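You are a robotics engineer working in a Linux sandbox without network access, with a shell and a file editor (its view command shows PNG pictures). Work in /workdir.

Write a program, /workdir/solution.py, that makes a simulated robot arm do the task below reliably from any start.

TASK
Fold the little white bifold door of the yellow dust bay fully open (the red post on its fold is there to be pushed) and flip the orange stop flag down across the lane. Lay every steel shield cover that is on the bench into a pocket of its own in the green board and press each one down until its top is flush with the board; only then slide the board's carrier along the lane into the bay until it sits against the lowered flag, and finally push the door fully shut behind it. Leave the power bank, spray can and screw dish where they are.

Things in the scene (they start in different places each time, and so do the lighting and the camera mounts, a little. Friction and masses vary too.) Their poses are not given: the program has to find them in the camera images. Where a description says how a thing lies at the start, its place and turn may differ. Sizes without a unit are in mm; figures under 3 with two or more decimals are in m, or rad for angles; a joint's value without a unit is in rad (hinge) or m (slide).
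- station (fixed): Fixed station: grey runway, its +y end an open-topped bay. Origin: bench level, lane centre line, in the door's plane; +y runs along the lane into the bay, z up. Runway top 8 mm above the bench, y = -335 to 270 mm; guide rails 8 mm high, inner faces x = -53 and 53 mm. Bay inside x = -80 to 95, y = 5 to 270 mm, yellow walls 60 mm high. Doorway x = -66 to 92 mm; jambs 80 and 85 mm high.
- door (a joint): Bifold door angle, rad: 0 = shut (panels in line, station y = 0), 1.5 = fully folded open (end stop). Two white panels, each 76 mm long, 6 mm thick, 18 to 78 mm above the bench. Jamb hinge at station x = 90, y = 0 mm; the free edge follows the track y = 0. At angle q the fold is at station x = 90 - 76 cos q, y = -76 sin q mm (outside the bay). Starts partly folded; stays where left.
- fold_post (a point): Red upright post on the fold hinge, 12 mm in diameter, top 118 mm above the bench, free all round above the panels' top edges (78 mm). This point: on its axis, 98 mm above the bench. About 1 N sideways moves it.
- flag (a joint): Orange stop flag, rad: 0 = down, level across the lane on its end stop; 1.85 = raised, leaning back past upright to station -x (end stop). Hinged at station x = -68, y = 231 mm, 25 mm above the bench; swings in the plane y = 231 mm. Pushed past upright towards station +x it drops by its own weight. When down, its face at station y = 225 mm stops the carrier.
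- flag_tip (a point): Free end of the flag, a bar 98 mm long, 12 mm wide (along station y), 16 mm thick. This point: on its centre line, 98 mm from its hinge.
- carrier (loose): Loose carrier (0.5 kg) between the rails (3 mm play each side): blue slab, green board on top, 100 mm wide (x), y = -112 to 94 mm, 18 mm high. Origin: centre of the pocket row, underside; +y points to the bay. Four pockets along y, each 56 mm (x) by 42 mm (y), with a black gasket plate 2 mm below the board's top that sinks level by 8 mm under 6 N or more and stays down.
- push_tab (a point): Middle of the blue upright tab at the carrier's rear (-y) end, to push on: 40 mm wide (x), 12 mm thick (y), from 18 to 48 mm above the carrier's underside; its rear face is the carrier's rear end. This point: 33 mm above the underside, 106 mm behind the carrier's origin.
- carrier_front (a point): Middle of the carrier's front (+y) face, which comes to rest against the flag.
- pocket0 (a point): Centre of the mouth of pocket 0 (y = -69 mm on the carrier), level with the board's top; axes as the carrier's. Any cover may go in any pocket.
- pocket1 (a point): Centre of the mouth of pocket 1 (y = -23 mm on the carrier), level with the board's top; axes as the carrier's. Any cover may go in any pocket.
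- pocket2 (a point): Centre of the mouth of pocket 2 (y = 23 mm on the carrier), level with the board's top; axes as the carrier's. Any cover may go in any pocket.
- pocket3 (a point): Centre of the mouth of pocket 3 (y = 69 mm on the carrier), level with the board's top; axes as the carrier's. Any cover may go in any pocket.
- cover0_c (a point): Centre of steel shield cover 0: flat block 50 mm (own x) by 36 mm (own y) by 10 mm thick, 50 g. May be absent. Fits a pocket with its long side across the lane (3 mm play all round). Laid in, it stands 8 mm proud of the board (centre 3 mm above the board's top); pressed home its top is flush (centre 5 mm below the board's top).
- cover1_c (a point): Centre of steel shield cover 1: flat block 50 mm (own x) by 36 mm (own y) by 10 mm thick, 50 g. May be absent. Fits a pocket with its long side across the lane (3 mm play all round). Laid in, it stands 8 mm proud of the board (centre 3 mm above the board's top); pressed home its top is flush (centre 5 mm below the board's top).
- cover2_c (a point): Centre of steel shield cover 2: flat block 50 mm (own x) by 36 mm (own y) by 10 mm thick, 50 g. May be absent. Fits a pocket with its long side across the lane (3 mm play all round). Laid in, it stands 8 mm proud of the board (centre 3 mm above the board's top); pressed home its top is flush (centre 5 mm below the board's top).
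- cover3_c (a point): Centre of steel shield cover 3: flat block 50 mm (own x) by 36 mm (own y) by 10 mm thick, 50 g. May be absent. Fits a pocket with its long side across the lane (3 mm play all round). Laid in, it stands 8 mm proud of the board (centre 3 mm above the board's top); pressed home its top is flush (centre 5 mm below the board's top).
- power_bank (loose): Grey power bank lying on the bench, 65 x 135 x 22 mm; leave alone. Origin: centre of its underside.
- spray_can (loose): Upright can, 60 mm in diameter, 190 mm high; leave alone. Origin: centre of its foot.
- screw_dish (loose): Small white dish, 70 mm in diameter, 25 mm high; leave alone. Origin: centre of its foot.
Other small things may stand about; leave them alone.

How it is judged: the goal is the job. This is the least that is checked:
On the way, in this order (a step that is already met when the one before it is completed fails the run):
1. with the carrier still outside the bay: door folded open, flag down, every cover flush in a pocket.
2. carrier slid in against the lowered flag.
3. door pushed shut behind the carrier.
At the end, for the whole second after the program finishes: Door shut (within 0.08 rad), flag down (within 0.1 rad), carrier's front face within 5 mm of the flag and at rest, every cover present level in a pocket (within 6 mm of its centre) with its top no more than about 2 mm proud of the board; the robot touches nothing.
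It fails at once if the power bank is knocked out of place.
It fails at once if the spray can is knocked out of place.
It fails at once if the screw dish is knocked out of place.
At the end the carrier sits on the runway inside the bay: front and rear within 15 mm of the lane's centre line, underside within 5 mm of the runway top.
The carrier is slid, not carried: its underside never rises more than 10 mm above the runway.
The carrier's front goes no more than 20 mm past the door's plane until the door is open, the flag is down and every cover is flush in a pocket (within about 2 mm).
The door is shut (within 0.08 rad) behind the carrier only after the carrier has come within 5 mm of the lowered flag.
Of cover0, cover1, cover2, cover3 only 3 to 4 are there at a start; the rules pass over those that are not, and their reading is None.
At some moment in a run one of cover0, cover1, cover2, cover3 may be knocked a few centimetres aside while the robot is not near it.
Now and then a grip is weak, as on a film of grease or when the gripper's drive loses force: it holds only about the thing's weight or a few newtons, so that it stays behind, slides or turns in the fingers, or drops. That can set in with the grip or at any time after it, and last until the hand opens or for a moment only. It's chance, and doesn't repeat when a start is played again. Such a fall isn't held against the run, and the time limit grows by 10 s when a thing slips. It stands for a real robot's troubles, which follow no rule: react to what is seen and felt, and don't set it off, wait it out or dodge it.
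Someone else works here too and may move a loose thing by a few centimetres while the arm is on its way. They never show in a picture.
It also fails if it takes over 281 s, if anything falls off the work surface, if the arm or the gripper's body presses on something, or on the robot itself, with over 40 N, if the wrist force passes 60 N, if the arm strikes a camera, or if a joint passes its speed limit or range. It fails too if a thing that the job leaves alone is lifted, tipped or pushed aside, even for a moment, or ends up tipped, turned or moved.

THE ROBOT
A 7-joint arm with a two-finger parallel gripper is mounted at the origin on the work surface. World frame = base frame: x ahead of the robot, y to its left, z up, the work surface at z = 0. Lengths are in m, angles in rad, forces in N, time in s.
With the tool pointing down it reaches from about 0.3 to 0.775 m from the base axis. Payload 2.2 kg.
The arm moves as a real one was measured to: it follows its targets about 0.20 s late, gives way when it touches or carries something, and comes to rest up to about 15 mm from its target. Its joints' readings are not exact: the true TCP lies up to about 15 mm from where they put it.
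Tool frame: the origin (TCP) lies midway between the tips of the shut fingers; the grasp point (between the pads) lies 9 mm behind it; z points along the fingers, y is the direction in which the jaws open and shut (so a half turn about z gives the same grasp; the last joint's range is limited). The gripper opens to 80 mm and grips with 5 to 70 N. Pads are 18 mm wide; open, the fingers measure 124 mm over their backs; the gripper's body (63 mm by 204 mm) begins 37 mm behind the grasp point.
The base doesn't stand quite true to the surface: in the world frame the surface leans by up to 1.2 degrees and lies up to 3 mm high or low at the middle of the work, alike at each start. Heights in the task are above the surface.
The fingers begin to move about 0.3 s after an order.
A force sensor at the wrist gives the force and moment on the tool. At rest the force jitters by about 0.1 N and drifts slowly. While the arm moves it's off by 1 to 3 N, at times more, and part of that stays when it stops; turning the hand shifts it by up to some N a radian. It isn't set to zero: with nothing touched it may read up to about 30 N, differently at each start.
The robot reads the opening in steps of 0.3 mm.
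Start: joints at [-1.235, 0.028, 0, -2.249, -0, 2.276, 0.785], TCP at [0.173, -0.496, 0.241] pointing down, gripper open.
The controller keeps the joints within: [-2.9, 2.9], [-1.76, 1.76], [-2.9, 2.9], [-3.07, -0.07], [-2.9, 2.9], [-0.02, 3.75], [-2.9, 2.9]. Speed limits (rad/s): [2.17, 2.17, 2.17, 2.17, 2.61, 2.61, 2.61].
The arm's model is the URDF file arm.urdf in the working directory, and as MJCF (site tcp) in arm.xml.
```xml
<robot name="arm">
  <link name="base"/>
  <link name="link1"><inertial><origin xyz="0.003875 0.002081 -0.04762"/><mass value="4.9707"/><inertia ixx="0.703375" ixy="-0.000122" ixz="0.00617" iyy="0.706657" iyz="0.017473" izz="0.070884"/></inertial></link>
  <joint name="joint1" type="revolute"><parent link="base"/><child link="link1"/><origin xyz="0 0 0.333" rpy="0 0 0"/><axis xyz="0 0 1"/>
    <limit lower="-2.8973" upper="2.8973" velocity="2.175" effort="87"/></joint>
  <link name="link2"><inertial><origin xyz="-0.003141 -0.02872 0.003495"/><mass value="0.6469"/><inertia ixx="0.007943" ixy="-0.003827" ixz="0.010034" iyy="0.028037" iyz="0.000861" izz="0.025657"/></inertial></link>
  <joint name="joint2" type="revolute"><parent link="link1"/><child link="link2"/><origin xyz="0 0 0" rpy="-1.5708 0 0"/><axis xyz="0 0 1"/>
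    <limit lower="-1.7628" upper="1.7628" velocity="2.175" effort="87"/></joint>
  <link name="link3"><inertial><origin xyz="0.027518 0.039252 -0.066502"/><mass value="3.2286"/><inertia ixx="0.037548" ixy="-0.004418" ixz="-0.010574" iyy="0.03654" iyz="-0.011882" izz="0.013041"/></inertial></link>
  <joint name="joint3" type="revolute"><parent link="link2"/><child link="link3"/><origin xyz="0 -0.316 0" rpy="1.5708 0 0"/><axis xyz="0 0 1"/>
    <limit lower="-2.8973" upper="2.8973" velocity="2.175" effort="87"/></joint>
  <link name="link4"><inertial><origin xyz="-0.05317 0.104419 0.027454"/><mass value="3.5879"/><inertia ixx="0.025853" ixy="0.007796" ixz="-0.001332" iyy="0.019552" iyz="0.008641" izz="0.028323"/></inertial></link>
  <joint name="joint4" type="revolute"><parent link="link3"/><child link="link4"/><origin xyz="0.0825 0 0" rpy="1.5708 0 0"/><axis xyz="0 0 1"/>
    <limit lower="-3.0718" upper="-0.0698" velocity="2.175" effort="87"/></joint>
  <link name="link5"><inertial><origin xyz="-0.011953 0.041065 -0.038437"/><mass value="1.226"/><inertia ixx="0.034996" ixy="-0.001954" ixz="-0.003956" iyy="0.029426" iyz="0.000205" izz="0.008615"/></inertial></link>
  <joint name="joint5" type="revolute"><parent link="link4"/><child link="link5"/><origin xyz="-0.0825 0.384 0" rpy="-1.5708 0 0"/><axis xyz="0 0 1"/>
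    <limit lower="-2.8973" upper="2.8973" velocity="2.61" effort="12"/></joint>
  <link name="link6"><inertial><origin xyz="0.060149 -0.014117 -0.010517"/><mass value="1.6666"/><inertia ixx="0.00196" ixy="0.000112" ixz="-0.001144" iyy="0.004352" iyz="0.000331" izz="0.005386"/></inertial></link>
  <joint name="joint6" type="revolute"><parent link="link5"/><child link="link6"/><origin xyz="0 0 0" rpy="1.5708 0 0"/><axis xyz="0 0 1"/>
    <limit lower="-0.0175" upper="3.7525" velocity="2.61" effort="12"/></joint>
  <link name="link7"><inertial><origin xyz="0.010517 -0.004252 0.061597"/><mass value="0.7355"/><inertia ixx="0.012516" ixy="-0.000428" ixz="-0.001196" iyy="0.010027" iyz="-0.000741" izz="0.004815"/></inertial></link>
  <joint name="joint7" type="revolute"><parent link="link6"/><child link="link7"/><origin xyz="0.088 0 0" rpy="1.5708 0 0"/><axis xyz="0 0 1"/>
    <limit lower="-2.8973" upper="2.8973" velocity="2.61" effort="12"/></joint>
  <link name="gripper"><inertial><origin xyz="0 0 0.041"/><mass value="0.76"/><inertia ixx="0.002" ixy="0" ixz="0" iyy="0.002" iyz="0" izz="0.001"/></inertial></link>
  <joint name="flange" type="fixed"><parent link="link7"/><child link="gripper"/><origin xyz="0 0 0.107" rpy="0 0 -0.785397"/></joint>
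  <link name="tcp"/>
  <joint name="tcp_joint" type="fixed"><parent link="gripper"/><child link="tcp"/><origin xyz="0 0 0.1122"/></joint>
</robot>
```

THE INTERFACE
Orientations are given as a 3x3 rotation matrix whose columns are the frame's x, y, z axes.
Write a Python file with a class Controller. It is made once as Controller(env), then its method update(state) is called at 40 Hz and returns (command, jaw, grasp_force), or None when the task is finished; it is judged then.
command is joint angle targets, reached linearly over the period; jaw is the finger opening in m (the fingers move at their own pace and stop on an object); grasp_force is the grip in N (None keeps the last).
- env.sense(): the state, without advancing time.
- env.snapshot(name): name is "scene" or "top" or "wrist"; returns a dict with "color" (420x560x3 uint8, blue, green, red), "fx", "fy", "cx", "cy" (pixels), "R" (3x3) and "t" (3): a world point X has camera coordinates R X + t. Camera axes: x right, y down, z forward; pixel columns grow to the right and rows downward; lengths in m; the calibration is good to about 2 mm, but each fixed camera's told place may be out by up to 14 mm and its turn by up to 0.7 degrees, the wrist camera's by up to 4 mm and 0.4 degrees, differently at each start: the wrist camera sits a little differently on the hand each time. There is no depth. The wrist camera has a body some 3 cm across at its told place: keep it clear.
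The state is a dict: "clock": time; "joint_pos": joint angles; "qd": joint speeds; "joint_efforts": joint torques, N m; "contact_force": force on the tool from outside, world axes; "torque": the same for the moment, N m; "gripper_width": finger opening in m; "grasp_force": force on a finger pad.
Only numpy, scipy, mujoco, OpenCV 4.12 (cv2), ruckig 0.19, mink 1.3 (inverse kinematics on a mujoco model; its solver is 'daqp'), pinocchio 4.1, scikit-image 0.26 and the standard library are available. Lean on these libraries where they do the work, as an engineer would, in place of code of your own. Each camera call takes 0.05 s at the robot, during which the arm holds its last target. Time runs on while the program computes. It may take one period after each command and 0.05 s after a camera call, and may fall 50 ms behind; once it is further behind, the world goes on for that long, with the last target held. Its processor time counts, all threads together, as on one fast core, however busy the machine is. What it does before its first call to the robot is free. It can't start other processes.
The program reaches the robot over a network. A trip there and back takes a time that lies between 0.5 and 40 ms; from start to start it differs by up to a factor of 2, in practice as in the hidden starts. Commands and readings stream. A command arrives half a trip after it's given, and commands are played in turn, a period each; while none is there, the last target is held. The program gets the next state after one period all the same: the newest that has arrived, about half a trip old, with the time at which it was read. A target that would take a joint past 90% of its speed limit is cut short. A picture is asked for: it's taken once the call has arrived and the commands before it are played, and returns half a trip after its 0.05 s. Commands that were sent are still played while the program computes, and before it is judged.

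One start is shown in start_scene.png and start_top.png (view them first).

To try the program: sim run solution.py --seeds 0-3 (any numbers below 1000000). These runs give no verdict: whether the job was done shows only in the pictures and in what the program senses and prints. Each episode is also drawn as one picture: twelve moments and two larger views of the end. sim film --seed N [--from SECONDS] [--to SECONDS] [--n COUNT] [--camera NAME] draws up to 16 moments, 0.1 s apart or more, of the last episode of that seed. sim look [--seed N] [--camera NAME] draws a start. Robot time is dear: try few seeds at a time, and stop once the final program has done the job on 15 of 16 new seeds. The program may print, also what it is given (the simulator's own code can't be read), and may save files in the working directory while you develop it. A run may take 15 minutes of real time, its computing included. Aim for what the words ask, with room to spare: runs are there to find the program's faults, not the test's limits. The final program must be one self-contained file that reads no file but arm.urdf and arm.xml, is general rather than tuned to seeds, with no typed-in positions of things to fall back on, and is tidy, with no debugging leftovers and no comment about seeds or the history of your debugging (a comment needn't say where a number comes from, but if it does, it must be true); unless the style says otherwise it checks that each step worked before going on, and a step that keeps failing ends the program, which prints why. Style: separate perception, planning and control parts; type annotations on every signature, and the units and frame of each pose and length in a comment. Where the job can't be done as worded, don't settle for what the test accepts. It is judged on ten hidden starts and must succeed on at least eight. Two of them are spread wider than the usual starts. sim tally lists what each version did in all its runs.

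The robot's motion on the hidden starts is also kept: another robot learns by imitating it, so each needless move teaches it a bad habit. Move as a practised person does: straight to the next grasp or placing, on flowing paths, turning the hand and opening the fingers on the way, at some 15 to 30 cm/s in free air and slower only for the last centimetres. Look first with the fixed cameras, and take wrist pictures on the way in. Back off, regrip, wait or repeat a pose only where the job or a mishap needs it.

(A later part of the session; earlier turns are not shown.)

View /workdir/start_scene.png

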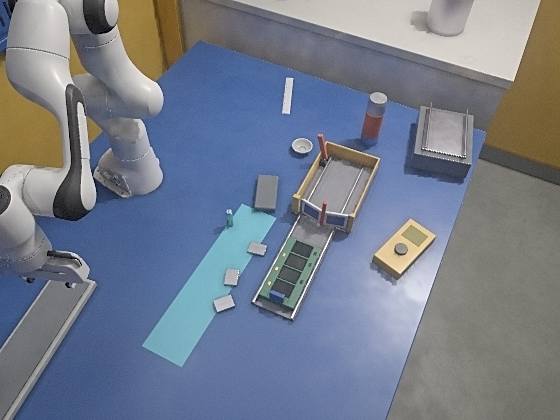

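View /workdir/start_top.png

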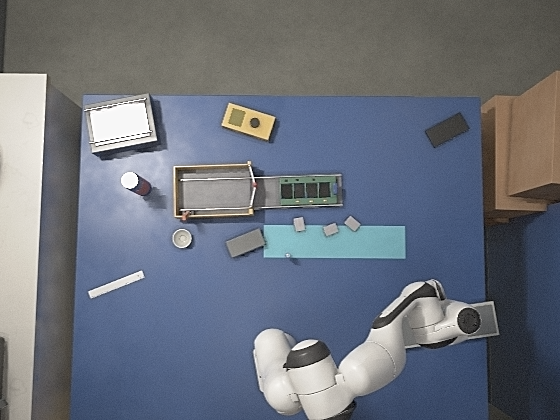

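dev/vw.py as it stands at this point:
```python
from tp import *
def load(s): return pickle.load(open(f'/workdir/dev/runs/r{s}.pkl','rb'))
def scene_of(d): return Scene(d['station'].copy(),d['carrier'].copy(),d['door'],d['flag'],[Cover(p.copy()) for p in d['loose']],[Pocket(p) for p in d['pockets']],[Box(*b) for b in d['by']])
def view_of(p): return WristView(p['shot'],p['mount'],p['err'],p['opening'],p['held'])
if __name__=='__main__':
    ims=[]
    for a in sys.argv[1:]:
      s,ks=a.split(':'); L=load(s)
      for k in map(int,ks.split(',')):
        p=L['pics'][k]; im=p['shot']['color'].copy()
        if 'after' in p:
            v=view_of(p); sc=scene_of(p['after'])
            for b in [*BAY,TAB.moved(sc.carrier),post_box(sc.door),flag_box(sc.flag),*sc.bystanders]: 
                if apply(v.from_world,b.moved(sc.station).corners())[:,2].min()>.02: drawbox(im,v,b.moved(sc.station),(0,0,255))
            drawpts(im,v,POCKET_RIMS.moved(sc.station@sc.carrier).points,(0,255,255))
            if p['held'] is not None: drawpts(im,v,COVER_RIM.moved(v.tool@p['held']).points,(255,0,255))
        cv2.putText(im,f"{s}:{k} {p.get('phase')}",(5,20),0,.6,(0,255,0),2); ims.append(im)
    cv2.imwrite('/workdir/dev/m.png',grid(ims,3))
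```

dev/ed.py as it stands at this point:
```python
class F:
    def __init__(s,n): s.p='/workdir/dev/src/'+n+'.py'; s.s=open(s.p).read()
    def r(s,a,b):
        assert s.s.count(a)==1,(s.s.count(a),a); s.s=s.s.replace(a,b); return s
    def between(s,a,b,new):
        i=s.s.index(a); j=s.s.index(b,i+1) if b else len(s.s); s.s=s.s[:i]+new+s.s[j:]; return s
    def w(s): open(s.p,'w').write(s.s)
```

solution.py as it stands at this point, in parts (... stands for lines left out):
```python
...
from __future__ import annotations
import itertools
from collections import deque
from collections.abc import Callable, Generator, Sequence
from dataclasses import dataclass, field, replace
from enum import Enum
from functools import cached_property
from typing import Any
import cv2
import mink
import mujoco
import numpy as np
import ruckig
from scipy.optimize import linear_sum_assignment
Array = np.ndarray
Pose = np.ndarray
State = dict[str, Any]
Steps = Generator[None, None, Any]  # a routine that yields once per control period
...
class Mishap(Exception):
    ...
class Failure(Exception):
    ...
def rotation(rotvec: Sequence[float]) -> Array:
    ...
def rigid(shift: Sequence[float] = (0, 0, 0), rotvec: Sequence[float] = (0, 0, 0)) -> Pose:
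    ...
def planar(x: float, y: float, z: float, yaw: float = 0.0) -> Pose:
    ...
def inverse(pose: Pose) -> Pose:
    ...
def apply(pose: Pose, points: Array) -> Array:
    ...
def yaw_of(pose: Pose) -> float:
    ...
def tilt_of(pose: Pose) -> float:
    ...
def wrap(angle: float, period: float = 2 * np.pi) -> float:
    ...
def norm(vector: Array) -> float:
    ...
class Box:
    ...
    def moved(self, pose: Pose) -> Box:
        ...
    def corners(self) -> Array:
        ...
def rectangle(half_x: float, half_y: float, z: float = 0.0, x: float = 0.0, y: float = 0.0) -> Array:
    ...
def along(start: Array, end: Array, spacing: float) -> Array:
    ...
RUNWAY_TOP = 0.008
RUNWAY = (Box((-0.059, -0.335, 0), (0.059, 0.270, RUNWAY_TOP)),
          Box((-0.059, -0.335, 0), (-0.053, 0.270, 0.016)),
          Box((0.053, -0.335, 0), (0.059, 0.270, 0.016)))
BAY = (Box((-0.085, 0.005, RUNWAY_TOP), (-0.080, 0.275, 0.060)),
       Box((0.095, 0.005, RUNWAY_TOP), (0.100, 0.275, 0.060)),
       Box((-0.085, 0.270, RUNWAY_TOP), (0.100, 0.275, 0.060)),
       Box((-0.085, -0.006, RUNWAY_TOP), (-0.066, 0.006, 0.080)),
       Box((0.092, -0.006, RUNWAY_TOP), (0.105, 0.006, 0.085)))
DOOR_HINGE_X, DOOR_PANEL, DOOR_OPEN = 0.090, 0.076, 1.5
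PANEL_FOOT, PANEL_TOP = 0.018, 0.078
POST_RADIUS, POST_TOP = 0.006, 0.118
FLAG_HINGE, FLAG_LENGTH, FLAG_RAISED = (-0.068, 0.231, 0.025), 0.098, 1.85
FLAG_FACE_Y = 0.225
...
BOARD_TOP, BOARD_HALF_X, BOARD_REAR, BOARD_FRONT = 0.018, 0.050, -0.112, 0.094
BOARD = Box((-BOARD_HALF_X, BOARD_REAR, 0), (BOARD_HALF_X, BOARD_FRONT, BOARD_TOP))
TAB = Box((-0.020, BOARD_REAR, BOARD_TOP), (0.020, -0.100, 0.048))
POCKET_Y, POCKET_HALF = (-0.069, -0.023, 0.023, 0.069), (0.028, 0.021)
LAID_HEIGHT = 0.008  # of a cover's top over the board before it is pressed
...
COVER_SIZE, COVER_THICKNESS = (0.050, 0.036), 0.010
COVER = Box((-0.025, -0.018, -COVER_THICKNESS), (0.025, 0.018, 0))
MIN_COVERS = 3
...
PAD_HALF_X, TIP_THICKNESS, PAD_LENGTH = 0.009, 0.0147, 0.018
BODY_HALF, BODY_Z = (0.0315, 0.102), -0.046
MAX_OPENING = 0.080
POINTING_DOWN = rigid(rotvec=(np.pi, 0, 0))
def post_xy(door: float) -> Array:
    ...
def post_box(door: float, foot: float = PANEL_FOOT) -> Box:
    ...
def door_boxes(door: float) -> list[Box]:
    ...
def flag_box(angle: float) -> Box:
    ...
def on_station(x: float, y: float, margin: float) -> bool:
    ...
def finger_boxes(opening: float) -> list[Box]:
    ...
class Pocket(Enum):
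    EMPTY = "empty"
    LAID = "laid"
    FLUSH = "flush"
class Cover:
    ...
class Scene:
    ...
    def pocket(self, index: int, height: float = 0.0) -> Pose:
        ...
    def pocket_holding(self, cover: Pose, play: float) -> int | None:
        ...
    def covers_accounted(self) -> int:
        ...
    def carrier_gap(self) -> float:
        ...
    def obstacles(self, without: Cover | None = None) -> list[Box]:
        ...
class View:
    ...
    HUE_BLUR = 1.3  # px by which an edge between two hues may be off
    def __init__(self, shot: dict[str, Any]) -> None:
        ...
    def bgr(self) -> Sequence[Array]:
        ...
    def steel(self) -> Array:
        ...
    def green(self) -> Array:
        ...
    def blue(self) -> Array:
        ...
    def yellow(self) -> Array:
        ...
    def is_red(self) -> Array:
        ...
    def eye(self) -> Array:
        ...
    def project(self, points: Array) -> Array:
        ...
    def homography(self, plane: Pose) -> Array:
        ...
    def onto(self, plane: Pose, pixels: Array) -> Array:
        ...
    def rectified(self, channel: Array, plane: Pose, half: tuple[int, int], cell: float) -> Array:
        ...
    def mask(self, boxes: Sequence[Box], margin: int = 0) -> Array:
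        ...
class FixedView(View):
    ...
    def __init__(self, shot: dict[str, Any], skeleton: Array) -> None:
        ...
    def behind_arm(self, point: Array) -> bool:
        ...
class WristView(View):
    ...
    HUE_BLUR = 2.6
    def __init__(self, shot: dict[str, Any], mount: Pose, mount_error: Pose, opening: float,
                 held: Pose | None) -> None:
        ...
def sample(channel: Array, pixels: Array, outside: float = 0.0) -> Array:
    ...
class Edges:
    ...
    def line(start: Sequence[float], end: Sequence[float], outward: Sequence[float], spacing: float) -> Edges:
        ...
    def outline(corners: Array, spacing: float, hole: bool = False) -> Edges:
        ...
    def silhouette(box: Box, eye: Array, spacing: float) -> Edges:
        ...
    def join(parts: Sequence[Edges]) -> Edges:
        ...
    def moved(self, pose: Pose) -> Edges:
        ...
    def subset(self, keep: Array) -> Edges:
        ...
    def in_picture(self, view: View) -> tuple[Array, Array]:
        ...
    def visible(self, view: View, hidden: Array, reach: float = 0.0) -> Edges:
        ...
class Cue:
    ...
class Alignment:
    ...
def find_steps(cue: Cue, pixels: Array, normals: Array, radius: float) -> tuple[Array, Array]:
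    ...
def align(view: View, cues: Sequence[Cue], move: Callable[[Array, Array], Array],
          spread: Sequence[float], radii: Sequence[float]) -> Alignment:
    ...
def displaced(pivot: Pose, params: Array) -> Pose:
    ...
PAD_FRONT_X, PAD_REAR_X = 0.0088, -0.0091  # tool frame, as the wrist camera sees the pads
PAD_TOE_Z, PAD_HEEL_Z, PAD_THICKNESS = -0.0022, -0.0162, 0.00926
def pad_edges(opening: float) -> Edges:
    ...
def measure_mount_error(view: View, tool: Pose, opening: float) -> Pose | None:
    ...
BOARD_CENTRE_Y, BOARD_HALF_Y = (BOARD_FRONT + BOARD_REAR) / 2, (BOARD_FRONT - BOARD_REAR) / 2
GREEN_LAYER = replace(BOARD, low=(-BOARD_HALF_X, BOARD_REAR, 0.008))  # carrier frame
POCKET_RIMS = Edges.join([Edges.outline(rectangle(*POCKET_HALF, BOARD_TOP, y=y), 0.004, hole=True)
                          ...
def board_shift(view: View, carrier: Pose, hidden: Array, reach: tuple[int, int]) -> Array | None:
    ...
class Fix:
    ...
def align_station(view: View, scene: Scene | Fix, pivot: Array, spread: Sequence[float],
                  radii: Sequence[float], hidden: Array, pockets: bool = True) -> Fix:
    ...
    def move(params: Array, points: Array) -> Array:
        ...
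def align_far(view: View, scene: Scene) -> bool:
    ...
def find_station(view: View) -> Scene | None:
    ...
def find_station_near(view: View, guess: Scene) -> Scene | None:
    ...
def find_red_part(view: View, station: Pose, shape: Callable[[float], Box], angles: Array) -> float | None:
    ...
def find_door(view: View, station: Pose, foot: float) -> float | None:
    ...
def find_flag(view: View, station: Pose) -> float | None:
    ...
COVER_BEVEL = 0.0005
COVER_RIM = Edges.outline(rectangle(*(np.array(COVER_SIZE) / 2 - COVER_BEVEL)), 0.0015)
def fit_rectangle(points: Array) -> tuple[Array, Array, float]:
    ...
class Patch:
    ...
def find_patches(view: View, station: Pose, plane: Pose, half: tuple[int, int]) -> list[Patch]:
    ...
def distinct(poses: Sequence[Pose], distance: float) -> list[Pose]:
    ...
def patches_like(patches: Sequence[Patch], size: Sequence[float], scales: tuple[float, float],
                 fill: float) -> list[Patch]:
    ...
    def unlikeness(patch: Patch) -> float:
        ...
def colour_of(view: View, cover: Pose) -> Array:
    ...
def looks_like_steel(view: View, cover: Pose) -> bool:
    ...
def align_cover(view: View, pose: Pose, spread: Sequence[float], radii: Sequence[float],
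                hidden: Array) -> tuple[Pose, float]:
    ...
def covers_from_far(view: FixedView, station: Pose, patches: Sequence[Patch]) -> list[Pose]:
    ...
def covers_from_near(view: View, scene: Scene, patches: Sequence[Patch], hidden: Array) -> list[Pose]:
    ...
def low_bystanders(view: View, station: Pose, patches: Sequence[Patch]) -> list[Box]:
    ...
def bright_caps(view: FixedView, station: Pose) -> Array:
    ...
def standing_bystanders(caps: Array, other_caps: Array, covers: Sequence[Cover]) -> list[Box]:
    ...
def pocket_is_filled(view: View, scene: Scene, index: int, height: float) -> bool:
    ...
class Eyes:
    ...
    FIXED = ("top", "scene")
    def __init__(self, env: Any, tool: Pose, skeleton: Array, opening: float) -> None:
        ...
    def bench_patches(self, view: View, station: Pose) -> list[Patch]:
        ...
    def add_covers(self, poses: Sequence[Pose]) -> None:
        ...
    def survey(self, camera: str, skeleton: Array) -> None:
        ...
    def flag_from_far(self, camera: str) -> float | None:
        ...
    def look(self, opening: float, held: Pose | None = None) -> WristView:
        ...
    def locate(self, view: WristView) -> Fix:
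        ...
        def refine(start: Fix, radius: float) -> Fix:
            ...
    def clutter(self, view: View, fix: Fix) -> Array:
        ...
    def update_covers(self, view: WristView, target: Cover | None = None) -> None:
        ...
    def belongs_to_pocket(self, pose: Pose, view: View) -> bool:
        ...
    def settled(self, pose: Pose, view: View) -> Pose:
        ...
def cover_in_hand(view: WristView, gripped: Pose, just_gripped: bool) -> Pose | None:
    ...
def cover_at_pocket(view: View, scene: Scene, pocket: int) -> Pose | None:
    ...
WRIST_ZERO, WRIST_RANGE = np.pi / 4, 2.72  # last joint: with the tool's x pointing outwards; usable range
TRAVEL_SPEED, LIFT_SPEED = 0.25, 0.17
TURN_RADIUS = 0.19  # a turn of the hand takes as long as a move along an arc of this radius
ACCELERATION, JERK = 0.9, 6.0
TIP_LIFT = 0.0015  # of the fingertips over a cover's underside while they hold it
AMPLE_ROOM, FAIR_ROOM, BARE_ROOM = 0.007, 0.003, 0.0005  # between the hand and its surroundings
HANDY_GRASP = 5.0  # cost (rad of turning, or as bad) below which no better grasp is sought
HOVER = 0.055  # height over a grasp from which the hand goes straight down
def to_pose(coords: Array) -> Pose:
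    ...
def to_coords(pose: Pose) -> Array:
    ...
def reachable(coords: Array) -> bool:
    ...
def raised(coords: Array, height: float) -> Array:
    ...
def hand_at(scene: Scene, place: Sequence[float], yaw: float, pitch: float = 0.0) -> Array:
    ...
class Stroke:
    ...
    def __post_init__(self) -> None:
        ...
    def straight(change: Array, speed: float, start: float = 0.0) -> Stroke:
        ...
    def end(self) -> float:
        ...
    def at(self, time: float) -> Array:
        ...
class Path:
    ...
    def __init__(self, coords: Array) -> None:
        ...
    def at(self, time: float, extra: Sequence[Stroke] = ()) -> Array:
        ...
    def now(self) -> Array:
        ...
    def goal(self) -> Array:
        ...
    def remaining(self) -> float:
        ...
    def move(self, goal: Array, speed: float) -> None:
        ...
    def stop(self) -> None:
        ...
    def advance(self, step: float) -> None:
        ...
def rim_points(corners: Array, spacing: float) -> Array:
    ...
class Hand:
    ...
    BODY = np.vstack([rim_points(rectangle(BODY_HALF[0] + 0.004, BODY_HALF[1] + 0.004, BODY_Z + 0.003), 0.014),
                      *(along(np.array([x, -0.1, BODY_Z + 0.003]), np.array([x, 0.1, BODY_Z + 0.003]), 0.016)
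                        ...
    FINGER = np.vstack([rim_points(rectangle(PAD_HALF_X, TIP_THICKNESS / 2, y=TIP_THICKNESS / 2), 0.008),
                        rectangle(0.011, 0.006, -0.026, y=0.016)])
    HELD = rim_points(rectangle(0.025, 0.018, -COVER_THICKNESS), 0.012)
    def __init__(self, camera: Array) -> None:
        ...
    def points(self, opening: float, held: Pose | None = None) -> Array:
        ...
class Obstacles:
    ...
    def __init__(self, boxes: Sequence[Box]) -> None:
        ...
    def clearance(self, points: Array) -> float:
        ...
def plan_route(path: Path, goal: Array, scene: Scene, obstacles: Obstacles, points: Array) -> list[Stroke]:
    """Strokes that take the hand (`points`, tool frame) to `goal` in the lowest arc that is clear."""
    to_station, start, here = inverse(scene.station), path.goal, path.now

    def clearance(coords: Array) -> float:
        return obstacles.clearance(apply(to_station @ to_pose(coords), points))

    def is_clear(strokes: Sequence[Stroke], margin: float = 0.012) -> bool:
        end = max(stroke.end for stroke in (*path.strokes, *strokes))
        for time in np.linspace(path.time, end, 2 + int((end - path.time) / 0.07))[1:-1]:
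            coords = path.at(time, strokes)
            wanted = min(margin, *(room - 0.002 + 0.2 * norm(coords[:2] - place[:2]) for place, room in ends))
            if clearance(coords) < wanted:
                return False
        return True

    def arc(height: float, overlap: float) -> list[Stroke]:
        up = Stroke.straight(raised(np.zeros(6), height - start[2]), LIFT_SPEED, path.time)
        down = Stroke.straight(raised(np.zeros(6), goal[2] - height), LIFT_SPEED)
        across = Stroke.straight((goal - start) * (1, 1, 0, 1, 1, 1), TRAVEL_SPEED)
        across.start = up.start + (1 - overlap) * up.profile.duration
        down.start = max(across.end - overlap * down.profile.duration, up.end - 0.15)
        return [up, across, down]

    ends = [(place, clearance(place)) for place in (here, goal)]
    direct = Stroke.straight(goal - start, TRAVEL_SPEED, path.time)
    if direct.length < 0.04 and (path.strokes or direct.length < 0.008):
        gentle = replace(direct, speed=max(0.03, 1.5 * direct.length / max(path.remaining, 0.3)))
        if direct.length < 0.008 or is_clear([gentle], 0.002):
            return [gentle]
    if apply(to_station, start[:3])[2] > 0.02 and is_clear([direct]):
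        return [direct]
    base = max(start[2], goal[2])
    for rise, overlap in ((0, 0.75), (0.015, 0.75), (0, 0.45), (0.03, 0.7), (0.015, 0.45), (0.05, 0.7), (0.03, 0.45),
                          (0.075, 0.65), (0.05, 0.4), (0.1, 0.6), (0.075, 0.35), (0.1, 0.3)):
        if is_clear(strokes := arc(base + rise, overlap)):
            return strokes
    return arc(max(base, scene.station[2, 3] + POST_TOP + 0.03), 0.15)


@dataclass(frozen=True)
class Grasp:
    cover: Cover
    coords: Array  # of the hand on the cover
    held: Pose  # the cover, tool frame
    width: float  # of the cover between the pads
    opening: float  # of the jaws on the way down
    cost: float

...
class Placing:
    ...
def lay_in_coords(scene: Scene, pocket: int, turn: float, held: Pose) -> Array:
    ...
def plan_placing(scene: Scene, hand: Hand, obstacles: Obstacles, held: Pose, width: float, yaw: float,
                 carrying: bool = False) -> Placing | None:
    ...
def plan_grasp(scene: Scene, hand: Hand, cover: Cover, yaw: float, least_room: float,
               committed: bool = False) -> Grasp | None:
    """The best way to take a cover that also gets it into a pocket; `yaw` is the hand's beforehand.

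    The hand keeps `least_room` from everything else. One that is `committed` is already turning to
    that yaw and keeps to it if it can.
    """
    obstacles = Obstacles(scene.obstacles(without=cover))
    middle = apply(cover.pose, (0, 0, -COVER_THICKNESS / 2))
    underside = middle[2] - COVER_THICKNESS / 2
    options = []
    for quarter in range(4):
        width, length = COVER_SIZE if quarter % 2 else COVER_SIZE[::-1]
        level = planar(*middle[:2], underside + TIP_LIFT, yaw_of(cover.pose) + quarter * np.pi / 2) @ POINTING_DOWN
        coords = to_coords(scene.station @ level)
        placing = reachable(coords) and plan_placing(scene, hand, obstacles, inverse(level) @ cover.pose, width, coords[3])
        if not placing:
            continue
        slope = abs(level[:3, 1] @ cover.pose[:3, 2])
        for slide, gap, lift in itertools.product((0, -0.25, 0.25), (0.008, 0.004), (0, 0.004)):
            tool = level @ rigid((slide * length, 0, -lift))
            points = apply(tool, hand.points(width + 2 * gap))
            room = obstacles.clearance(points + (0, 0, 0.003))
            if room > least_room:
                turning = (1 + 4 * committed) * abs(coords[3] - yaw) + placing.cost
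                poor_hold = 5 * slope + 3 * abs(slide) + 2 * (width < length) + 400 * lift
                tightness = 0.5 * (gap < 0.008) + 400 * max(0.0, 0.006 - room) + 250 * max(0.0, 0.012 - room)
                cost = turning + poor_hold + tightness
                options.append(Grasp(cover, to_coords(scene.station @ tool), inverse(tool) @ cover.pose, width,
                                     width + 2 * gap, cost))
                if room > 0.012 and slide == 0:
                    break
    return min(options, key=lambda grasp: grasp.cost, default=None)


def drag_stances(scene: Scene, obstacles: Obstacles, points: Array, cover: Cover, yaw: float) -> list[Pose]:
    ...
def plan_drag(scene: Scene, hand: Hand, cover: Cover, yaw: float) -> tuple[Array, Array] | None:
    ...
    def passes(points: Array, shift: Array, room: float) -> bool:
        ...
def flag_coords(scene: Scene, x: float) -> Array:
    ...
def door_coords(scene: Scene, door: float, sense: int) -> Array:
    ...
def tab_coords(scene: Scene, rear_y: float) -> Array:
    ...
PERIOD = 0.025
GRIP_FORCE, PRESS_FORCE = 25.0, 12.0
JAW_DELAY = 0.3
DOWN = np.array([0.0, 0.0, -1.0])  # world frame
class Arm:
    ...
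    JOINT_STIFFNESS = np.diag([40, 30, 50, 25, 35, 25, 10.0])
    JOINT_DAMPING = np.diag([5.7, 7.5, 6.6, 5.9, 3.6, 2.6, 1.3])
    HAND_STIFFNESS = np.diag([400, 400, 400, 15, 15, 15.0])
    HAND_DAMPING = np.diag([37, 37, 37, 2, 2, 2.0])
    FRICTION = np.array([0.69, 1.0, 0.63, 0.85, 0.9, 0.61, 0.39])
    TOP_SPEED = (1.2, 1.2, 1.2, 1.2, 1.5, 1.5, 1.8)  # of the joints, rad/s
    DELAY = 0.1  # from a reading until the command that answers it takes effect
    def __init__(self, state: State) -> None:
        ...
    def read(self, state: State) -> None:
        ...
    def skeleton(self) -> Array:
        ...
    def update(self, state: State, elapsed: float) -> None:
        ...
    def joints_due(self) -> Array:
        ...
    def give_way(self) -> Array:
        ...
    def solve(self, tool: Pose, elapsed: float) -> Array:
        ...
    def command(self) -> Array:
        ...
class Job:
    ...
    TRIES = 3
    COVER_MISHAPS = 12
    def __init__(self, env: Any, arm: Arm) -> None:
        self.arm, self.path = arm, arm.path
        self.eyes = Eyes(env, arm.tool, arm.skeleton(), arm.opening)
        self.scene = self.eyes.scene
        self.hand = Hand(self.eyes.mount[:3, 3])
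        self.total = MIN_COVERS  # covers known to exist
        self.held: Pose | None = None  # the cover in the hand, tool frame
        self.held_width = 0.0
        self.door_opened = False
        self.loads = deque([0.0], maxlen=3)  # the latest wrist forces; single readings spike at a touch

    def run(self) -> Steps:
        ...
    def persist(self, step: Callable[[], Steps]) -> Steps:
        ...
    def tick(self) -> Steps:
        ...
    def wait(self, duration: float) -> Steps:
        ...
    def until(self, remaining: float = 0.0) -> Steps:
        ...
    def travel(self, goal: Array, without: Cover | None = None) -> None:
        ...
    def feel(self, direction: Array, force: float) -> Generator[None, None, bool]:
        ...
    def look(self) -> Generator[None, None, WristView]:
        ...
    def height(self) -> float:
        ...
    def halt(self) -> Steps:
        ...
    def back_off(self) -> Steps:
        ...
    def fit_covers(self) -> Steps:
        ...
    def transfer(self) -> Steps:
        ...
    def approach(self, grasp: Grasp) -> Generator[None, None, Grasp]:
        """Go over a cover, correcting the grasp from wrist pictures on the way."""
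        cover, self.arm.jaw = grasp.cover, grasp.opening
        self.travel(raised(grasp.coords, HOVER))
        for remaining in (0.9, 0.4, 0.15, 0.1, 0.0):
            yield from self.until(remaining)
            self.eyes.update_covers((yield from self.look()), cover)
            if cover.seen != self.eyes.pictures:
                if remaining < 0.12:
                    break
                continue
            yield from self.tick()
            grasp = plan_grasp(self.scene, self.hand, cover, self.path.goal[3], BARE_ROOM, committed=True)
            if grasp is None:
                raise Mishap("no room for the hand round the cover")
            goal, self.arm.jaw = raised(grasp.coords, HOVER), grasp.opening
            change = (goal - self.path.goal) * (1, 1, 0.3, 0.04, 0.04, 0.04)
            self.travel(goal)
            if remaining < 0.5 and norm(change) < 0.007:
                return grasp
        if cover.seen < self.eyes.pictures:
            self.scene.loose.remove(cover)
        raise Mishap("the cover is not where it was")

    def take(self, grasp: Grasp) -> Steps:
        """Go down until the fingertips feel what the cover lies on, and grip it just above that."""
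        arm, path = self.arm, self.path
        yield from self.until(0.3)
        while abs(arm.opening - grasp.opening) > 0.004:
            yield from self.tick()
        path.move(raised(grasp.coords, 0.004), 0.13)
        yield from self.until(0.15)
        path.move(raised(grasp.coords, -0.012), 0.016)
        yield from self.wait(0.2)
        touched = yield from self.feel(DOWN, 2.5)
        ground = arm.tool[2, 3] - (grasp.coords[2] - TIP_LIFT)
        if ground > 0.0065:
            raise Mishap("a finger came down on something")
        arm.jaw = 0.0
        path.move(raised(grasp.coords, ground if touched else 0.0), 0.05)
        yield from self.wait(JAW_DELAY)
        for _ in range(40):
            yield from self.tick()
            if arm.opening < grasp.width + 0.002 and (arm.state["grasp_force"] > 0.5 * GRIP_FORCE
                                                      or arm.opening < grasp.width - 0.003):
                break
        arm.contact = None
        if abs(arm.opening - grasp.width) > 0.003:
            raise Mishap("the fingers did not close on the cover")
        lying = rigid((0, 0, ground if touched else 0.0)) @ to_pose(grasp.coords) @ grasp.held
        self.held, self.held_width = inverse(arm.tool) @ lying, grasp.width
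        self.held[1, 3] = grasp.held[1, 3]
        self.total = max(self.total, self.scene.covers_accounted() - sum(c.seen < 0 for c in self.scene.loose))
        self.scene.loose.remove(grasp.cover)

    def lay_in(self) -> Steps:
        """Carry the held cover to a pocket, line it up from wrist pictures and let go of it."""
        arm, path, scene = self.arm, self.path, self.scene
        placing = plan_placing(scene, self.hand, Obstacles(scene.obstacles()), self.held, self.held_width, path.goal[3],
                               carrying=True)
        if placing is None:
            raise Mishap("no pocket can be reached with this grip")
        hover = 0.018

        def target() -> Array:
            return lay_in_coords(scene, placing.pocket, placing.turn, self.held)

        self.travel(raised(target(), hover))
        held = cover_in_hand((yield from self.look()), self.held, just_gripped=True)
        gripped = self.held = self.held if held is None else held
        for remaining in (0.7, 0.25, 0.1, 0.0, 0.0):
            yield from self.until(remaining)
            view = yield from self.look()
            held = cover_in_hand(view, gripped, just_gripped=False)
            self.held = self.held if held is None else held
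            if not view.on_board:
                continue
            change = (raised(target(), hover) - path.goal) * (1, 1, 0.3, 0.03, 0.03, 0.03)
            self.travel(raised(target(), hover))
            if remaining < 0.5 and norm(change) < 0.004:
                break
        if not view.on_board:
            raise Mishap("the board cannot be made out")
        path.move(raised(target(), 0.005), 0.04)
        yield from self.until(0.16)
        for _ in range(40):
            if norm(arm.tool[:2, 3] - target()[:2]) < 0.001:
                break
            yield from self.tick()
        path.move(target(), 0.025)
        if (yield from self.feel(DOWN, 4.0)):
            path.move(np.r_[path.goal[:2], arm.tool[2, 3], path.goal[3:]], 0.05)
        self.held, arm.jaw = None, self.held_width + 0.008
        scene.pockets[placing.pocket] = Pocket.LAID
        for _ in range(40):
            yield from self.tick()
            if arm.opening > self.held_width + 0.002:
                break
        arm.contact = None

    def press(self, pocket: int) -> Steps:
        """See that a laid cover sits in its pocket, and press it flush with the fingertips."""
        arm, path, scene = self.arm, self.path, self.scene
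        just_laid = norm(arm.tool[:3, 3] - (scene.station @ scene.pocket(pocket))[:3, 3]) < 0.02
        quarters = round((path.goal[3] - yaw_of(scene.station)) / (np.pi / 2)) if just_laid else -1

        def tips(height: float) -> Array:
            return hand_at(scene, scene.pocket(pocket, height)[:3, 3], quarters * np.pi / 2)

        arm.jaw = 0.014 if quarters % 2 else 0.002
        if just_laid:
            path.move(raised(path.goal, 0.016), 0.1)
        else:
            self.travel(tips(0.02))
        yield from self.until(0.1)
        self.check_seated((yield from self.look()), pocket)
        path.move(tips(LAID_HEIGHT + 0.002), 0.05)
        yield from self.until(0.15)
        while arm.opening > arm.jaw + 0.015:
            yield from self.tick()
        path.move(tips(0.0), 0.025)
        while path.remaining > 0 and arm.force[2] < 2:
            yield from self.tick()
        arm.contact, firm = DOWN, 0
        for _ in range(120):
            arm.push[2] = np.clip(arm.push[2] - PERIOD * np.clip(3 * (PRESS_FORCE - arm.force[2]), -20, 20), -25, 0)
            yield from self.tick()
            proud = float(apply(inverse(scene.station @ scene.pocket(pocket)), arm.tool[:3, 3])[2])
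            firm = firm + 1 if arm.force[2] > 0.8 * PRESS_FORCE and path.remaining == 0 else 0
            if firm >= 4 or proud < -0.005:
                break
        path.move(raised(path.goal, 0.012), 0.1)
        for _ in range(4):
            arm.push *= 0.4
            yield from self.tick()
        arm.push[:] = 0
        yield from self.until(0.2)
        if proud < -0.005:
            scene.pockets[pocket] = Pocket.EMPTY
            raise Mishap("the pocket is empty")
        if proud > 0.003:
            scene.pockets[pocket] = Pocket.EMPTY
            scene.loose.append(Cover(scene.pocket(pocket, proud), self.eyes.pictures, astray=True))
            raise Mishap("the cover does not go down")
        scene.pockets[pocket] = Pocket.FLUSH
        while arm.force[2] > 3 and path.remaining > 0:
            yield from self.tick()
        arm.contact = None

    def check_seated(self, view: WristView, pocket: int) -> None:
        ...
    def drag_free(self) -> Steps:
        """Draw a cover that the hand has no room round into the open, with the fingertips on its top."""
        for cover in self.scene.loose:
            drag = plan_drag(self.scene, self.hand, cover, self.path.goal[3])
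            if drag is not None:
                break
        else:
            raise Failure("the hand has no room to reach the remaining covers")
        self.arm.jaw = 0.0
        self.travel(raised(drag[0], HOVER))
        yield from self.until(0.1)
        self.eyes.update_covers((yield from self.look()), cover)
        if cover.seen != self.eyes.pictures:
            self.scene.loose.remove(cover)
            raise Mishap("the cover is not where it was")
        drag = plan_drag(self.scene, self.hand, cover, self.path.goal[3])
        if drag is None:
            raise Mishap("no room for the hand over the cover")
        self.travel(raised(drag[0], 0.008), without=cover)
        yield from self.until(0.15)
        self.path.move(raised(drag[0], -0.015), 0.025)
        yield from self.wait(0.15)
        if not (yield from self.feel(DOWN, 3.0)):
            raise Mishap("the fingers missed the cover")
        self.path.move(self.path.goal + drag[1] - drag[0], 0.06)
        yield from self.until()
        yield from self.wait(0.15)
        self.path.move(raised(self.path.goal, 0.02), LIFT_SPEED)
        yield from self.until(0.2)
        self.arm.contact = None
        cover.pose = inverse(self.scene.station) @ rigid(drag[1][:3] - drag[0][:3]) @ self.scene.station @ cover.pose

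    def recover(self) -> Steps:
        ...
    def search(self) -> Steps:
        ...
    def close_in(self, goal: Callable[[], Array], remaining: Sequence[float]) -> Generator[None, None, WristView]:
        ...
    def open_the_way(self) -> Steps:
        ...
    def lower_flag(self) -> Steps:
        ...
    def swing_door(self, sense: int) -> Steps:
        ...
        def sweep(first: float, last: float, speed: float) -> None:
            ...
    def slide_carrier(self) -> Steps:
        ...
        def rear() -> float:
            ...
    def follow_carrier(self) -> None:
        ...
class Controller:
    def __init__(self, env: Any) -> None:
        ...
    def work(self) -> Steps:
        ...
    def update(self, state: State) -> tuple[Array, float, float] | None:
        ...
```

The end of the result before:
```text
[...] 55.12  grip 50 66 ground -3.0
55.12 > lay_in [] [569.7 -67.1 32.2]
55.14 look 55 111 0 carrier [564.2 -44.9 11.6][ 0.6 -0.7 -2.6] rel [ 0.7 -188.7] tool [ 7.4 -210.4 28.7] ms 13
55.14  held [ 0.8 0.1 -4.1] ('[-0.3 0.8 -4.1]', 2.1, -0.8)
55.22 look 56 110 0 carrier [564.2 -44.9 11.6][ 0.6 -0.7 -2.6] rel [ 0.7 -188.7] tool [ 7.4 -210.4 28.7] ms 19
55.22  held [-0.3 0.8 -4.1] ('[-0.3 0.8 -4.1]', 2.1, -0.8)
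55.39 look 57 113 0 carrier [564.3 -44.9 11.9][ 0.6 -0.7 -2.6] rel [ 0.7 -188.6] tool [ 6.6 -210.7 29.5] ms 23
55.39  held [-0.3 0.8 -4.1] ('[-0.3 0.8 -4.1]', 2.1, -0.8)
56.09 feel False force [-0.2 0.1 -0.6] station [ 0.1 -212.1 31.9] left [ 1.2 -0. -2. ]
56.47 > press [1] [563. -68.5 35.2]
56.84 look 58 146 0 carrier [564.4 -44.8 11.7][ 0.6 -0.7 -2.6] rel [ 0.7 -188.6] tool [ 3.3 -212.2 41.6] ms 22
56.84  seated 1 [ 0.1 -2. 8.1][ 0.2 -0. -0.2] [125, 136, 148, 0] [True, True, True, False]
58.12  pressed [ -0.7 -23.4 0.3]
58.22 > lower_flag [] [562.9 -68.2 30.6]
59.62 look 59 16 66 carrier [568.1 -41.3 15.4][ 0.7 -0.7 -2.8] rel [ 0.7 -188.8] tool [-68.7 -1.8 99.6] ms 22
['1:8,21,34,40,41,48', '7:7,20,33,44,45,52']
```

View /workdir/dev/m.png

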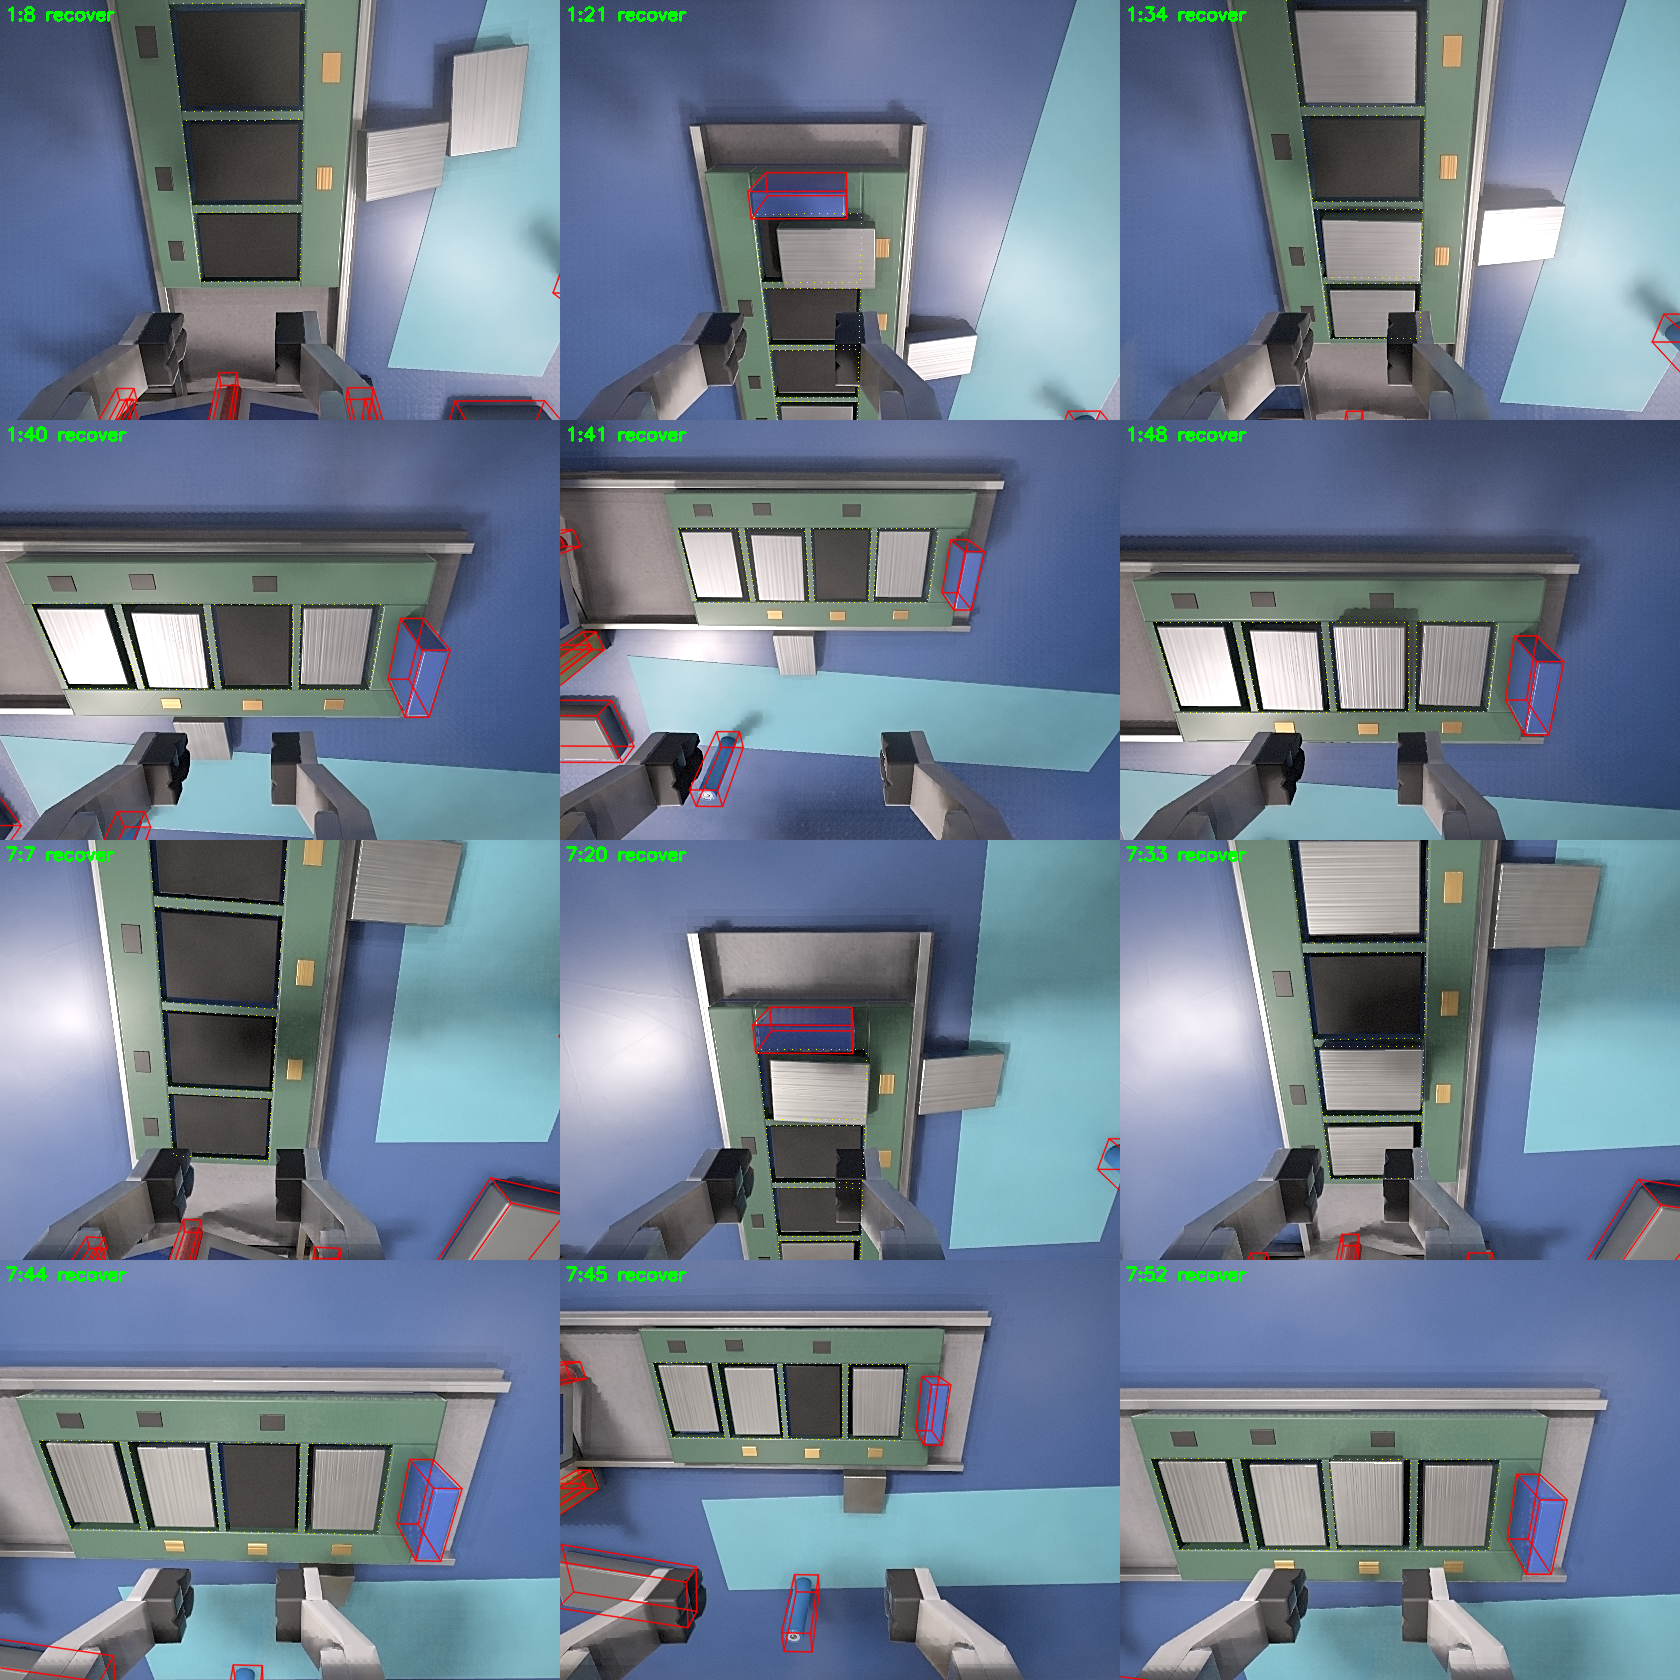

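```bash
cd /workdir && python - <<'E'
import sys; sys.path.insert(0,'dev')
from vw import *
for s,a,b in ((1,24.3,25.25),(1,33.5,34.6),(14,15.4,16.4)):
    L=load(s); print([(round(tool_of(x[0]['joint_pos'])[2,3]*1000,1),round(x[4][2])) for x in L['ticks'] if a<x[1]<b].__repr__().replace('np.float64',''))
E
cat > dev/e12.py <<'E'
from ed import F
F('3_plan').r('''    opening: float  # of the jaws on the way down
''','''    opening: float  # of the jaws on the way down
    level: bool  # whether the fingertips come down on what the cover lies on
''').r("width + 2 * gap, cost))","width + 2 * gap, lift == 0, cost))").w()
F('4_ctrl').r("rigid((0, 0, ground if touched else 0.0)) @ to_pose","rigid((0, 0, ground if touched and grasp.level else 0.0)) @ to_pose"
).r("self.scene.covers_accounted() - sum(c.seen < 0 for c in self.scene.loose))","self.scene.covers_accounted())"
).r('''        if cover.seen < self.eyes.pictures:
            self.scene.loose.remove(cover)
        raise Mishap("the cover is not where it was")
''','''        if cover.seen < self.eyes.pictures:
            self.forget(cover)
        raise Mishap("the cover is not where it was")

    def forget(self, cover: Cover) -> None:
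        """Give up a cover's place; one that only a fixed camera has shown may not have been a cover."""
        self.scene.loose.remove(cover)
        if cover.seen < 0:
            self.total = max(MIN_COVERS, self.total - 1)
''').r('''            self.scene.loose.remove(cover)
            raise Mishap("the cover is not where it was")''','''            self.forget(cover)
            raise Mishap("the cover is not where it was")''').r('''        held = cover_in_hand((yield from self.look()), self.held, just_gripped=True)
        gripped = self.held = self.held if held is None else held
''','''        self.check_grip((yield from self.look()))
''').r('''            held = cover_in_hand(view, gripped, just_gripped=False)
            self.held = self.held if held is None else held
''','''            self.check_grip(view)
''').r('''    def lay_in(self)''','''    def check_grip(self, view: WristView) -> None:
        """Measure how the held cover sits between the pads, unless something hides its front edge."""
        to_station, outline = inverse(self.scene.station), COVER.moved(self.held).corners()[1::2]
        front = apply(to_station @ view.tool, outline[np.argsort(outline[:, 0])[2:]])
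        sight = np.vstack([along(apply(to_station, view.eye()), corner, 0.004) for corner in front])
        if Obstacles(self.scene.obstacles()).clearance(sight) < 0.002:
            return
        first = self.gripped is None
        held = cover_in_hand(view, self.held if first else self.gripped, just_gripped=first)
        if held is not None:
            self.held, self.gripped = held, held if first else self.gripped

    def lay_in(self)''').r('''        self.held_width = 0.0
''','''        self.gripped: Pose | None = None  # the same, as first measured
        self.held_width = 0.0
''').r("self.held, self.held_width = inverse(arm.tool) @ lying, grasp.width","self.held, self.gripped, self.held_width = inverse(arm.tool) @ lying, None, grasp.width"
).r("if proud > 0.003:","if proud > 0.004:").w()
E
PYTHONPATH=dev python dev/e12.py; python - <<'E'
import sys; sys.path.insert(0,'dev')
from vw import *
np.set_printoptions(precision=1)
for s in (1,7,0):
  L=load(s); j=Job.__new__(Job); j.held=None
  for k,p in enumerate(L['pics']):
    if p.get('held') is None: j.held=None; continue
    if j.held is None: j.held=p['held']; j.gripped=None; print()
    j.scene=scene_of(p['after']); j.check_grip(view_of(p)); print(s,k,j.gripped is not None,j.held[:3,3]*1000,round(tilt_of(j.held)*57.3),end=' | ')
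E
```

```text
[((36.7), -1), ((36.4), 0), ((36.3), 0), ((36.4), 0), ((36.3), 0), ((36.2), 2), ((36.1), 5), ((36.1), 3), ((36.1), 3), ((36.1), 4), ((36.0), 5), ((35.9), 5), ((35.8), 5), ((35.6), 5), ((35.2), 6), ((34.7), 6), ((34.1), 6), ((33.3), 6), ((32.4), 6), ((31.4), 6), ((30.5), 5), ((29.6), 6), ((28.8), 6), ((28.3), 28), ((28.5), 7), ((28.4), 11), ((28.4), 13), ((28.4), 11), ((28.4), 11), ((28.4), 12), ((28.4), 12), ((28.4), 12), ((28.6), 8), ((28.7), 5), ((28.8), 2), ((28.9), 1), ((29.0), 0), ((29.4), -1)]
[((45.0), 0), ((43.7), -1), ((42.4), 0), ((41.3), 0), ((40.3), 0), ((39.4), 0), ((38.6), 0), ((37.7), 4), ((37.2), 5), ((36.9), 5), ((36.9), 4), ((36.9), 3), ((36.9), 5), ((36.8), 5), ((36.7), 6), ((36.5), 6), ((36.2), 6), ((35.8), 6), ((35.2), 6), ((34.6), 6), ((33.9), 5), ((33.3), 5), ((32.7), 6), ((32.0), 6), ((31.3), 6), ((30.5), 6), ((29.7), 6), ((29.4), 19), ((29.6), 8), ((29.5), 11), ((29.5), 13), ((29.5), 13), ((29.5), 12), ((29.5), 11), ((29.5), 12), ((29.5), 12), ((29.7), 7), ((29.8), 3), ((29.9), 0), ((30.1), 0), ((30.5), -1), ((31.1), -1), ((32.0), 0)]
[((39.0), 0), ((38.8), 0), ((38.5), 0), ((38.1), 0), ((37.7), 5), ((37.6), 5), ((37.6), 3), ((37.6), 4), ((37.6), 4), ((37.5), 5), ((37.4), 5), ((37.3), 5), ((37.1), 5), ((36.7), 6), ((36.2), 5), ((35.6), 5), ((35.1), 5), ((34.5), 6), ((33.9), 5), ((33.3), 5), ((32.6), 5), ((31.9), 6), ((31.2), 5), ((30.4), 5), ((29.7), 5), ((29.4), 16), ((29.5), 10), ((29.5), 9), ((29.5), 12), ((29.5), 12), ((29.5), 10), ((29.5), 11), ((29.5), 11), ((29.5), 11), ((29.5), 11), ((29.6), 7), ((29.7), 5), ((29.8), 3), ((30.0), -1), ((30.3), -1)]

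1 5 True [ 1.8  0.2 -7.8] 0 | 1 6 True [ 1.8  0.2 -7.8] 0 | 1 7 True [ 1.8  0.2 -7.8] 0 | 
1 11 True [ 1.5  0.1 -7.6] 0 | 1 12 True [ 1.5  0.1 -7.6] 0 | 1 13 True [ 1.5  0.1 -7.6] 0 | 
1 18 True [ 0.2 -0.5 -7.4] 0 | 1 19 True [ 0.2 -0.5 -7.4] 0 | 1 20 True [ 0.2 -0.5 -7.4] 0 | 
1 24 False [-0.3 -0.2 -8.4] 3 | 1 25 False [-0.3 -0.2 -8.4] 3 | 1 26 False [-0.3 -0.2 -8.4] 3 | 
1 31 True [ 0.8  0.1 -8.9] 0 | 1 32 True [ 0.8  0.1 -8.9] 0 | 1 33 True [-2.5 -3.5 -9.6] 18 | 
1 38 True [-1.1 -1.8 -7.7] 9 | 1 39 True [-1.1 -1.8 -7.7] 9 | 
1 44 True [-2.4 -1.6 -8.2] 8 | 1 45 True [-2.4 -1.6 -8.2] 8 | 1 46 True [-2.4 -1.6 -8.2] 8 | 
1 51 True [-0.7  0.1 -4.2] 2 | 1 52 True [-0.7  0.1 -4.2] 2 | 1 53 True [-0.7  0.1 -4.2] 2 | 
7 5 True [ 0.7  0.1 -8.8] 0 | 7 6 True [ 0.7  0.1 -8.8] 0 | 
7 11 True [ 1.5  0.8 -8.4] 0 | 7 12 True [ 1.5  0.8 -8.4] 0 | 7 13 True [ 1.5  0.8 -8.4] 0 | 
7 17 True [ 0.2  0.6 -7.9] 0 | 7 18 True [ 0.2  0.6 -7.9] 0 | 7 19 True [ 0.2  0.6 -7.9] 0 | 
7 23 False [ 0.1 -0.2 -4.2] 2 | 7 24 False [ 0.1 -0.2 -4.2] 2 | 7 25 False [ 0.1 -0.2 -4.2] 2 | 
7 30 True [ 1.2 -0.4 -8.3] 0 | 7 31 True [ 1.2 -0.4 -8.3] 0 | 7 32 True [-4.4 -4.5 -6.3] 18 | 
7 36 True [-3.  -0.4 -4. ] 3 | 7 37 True [-3.  -0.4 -4. ] 3 | 7 38 True [-3.  -0.4 -4. ] 3 | 
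7 42 False [-1.7 -0.1 -7.2] 5 | 7 43 True [ 0.5  0.7 -7.2] 5 | 
7 48 False [-1.5  0.1 -7.8] 13 | 7 49 False [-1.5  0.1 -7.8] 13 | 7 50 False [-1.5  0.1 -7.8] 13 | 
7 55 True [-0.3  0.8 -4.1] 2 | 7 56 True [-0.3  0.8 -4.1] 2 | 7 57 True [-0.3  0.8 -4.1] 2 | 
0 5 True [-0.7 -0.5 -9.3] 0 | 0 6 True [-0.7 -0.5 -9.3] 0 | 0 7 True [-0.7 -0.5 -9.3] 0 | 
0 11 True [-0.2  0.4 -7.8] 0 | 0 12 True [-0.2  0.4 -7.8] 0 | 0 13 True [-0.2  0.4 -7.8] 0 | 
0 17 True [ 2.7  0.5 -9.3] 0 | 0 18 True [ 2.7  0.5 -9.3] 0 | 0 19 True [ 2.7  0.5 -9.3] 0 | 
0 24 True [ 0.   0.5 -7.5] 0 | 0 25 True [ 0.   0.5 -7.5] 0 | 0 26 True [ 0.   0.5 -7.5] 0 |
```

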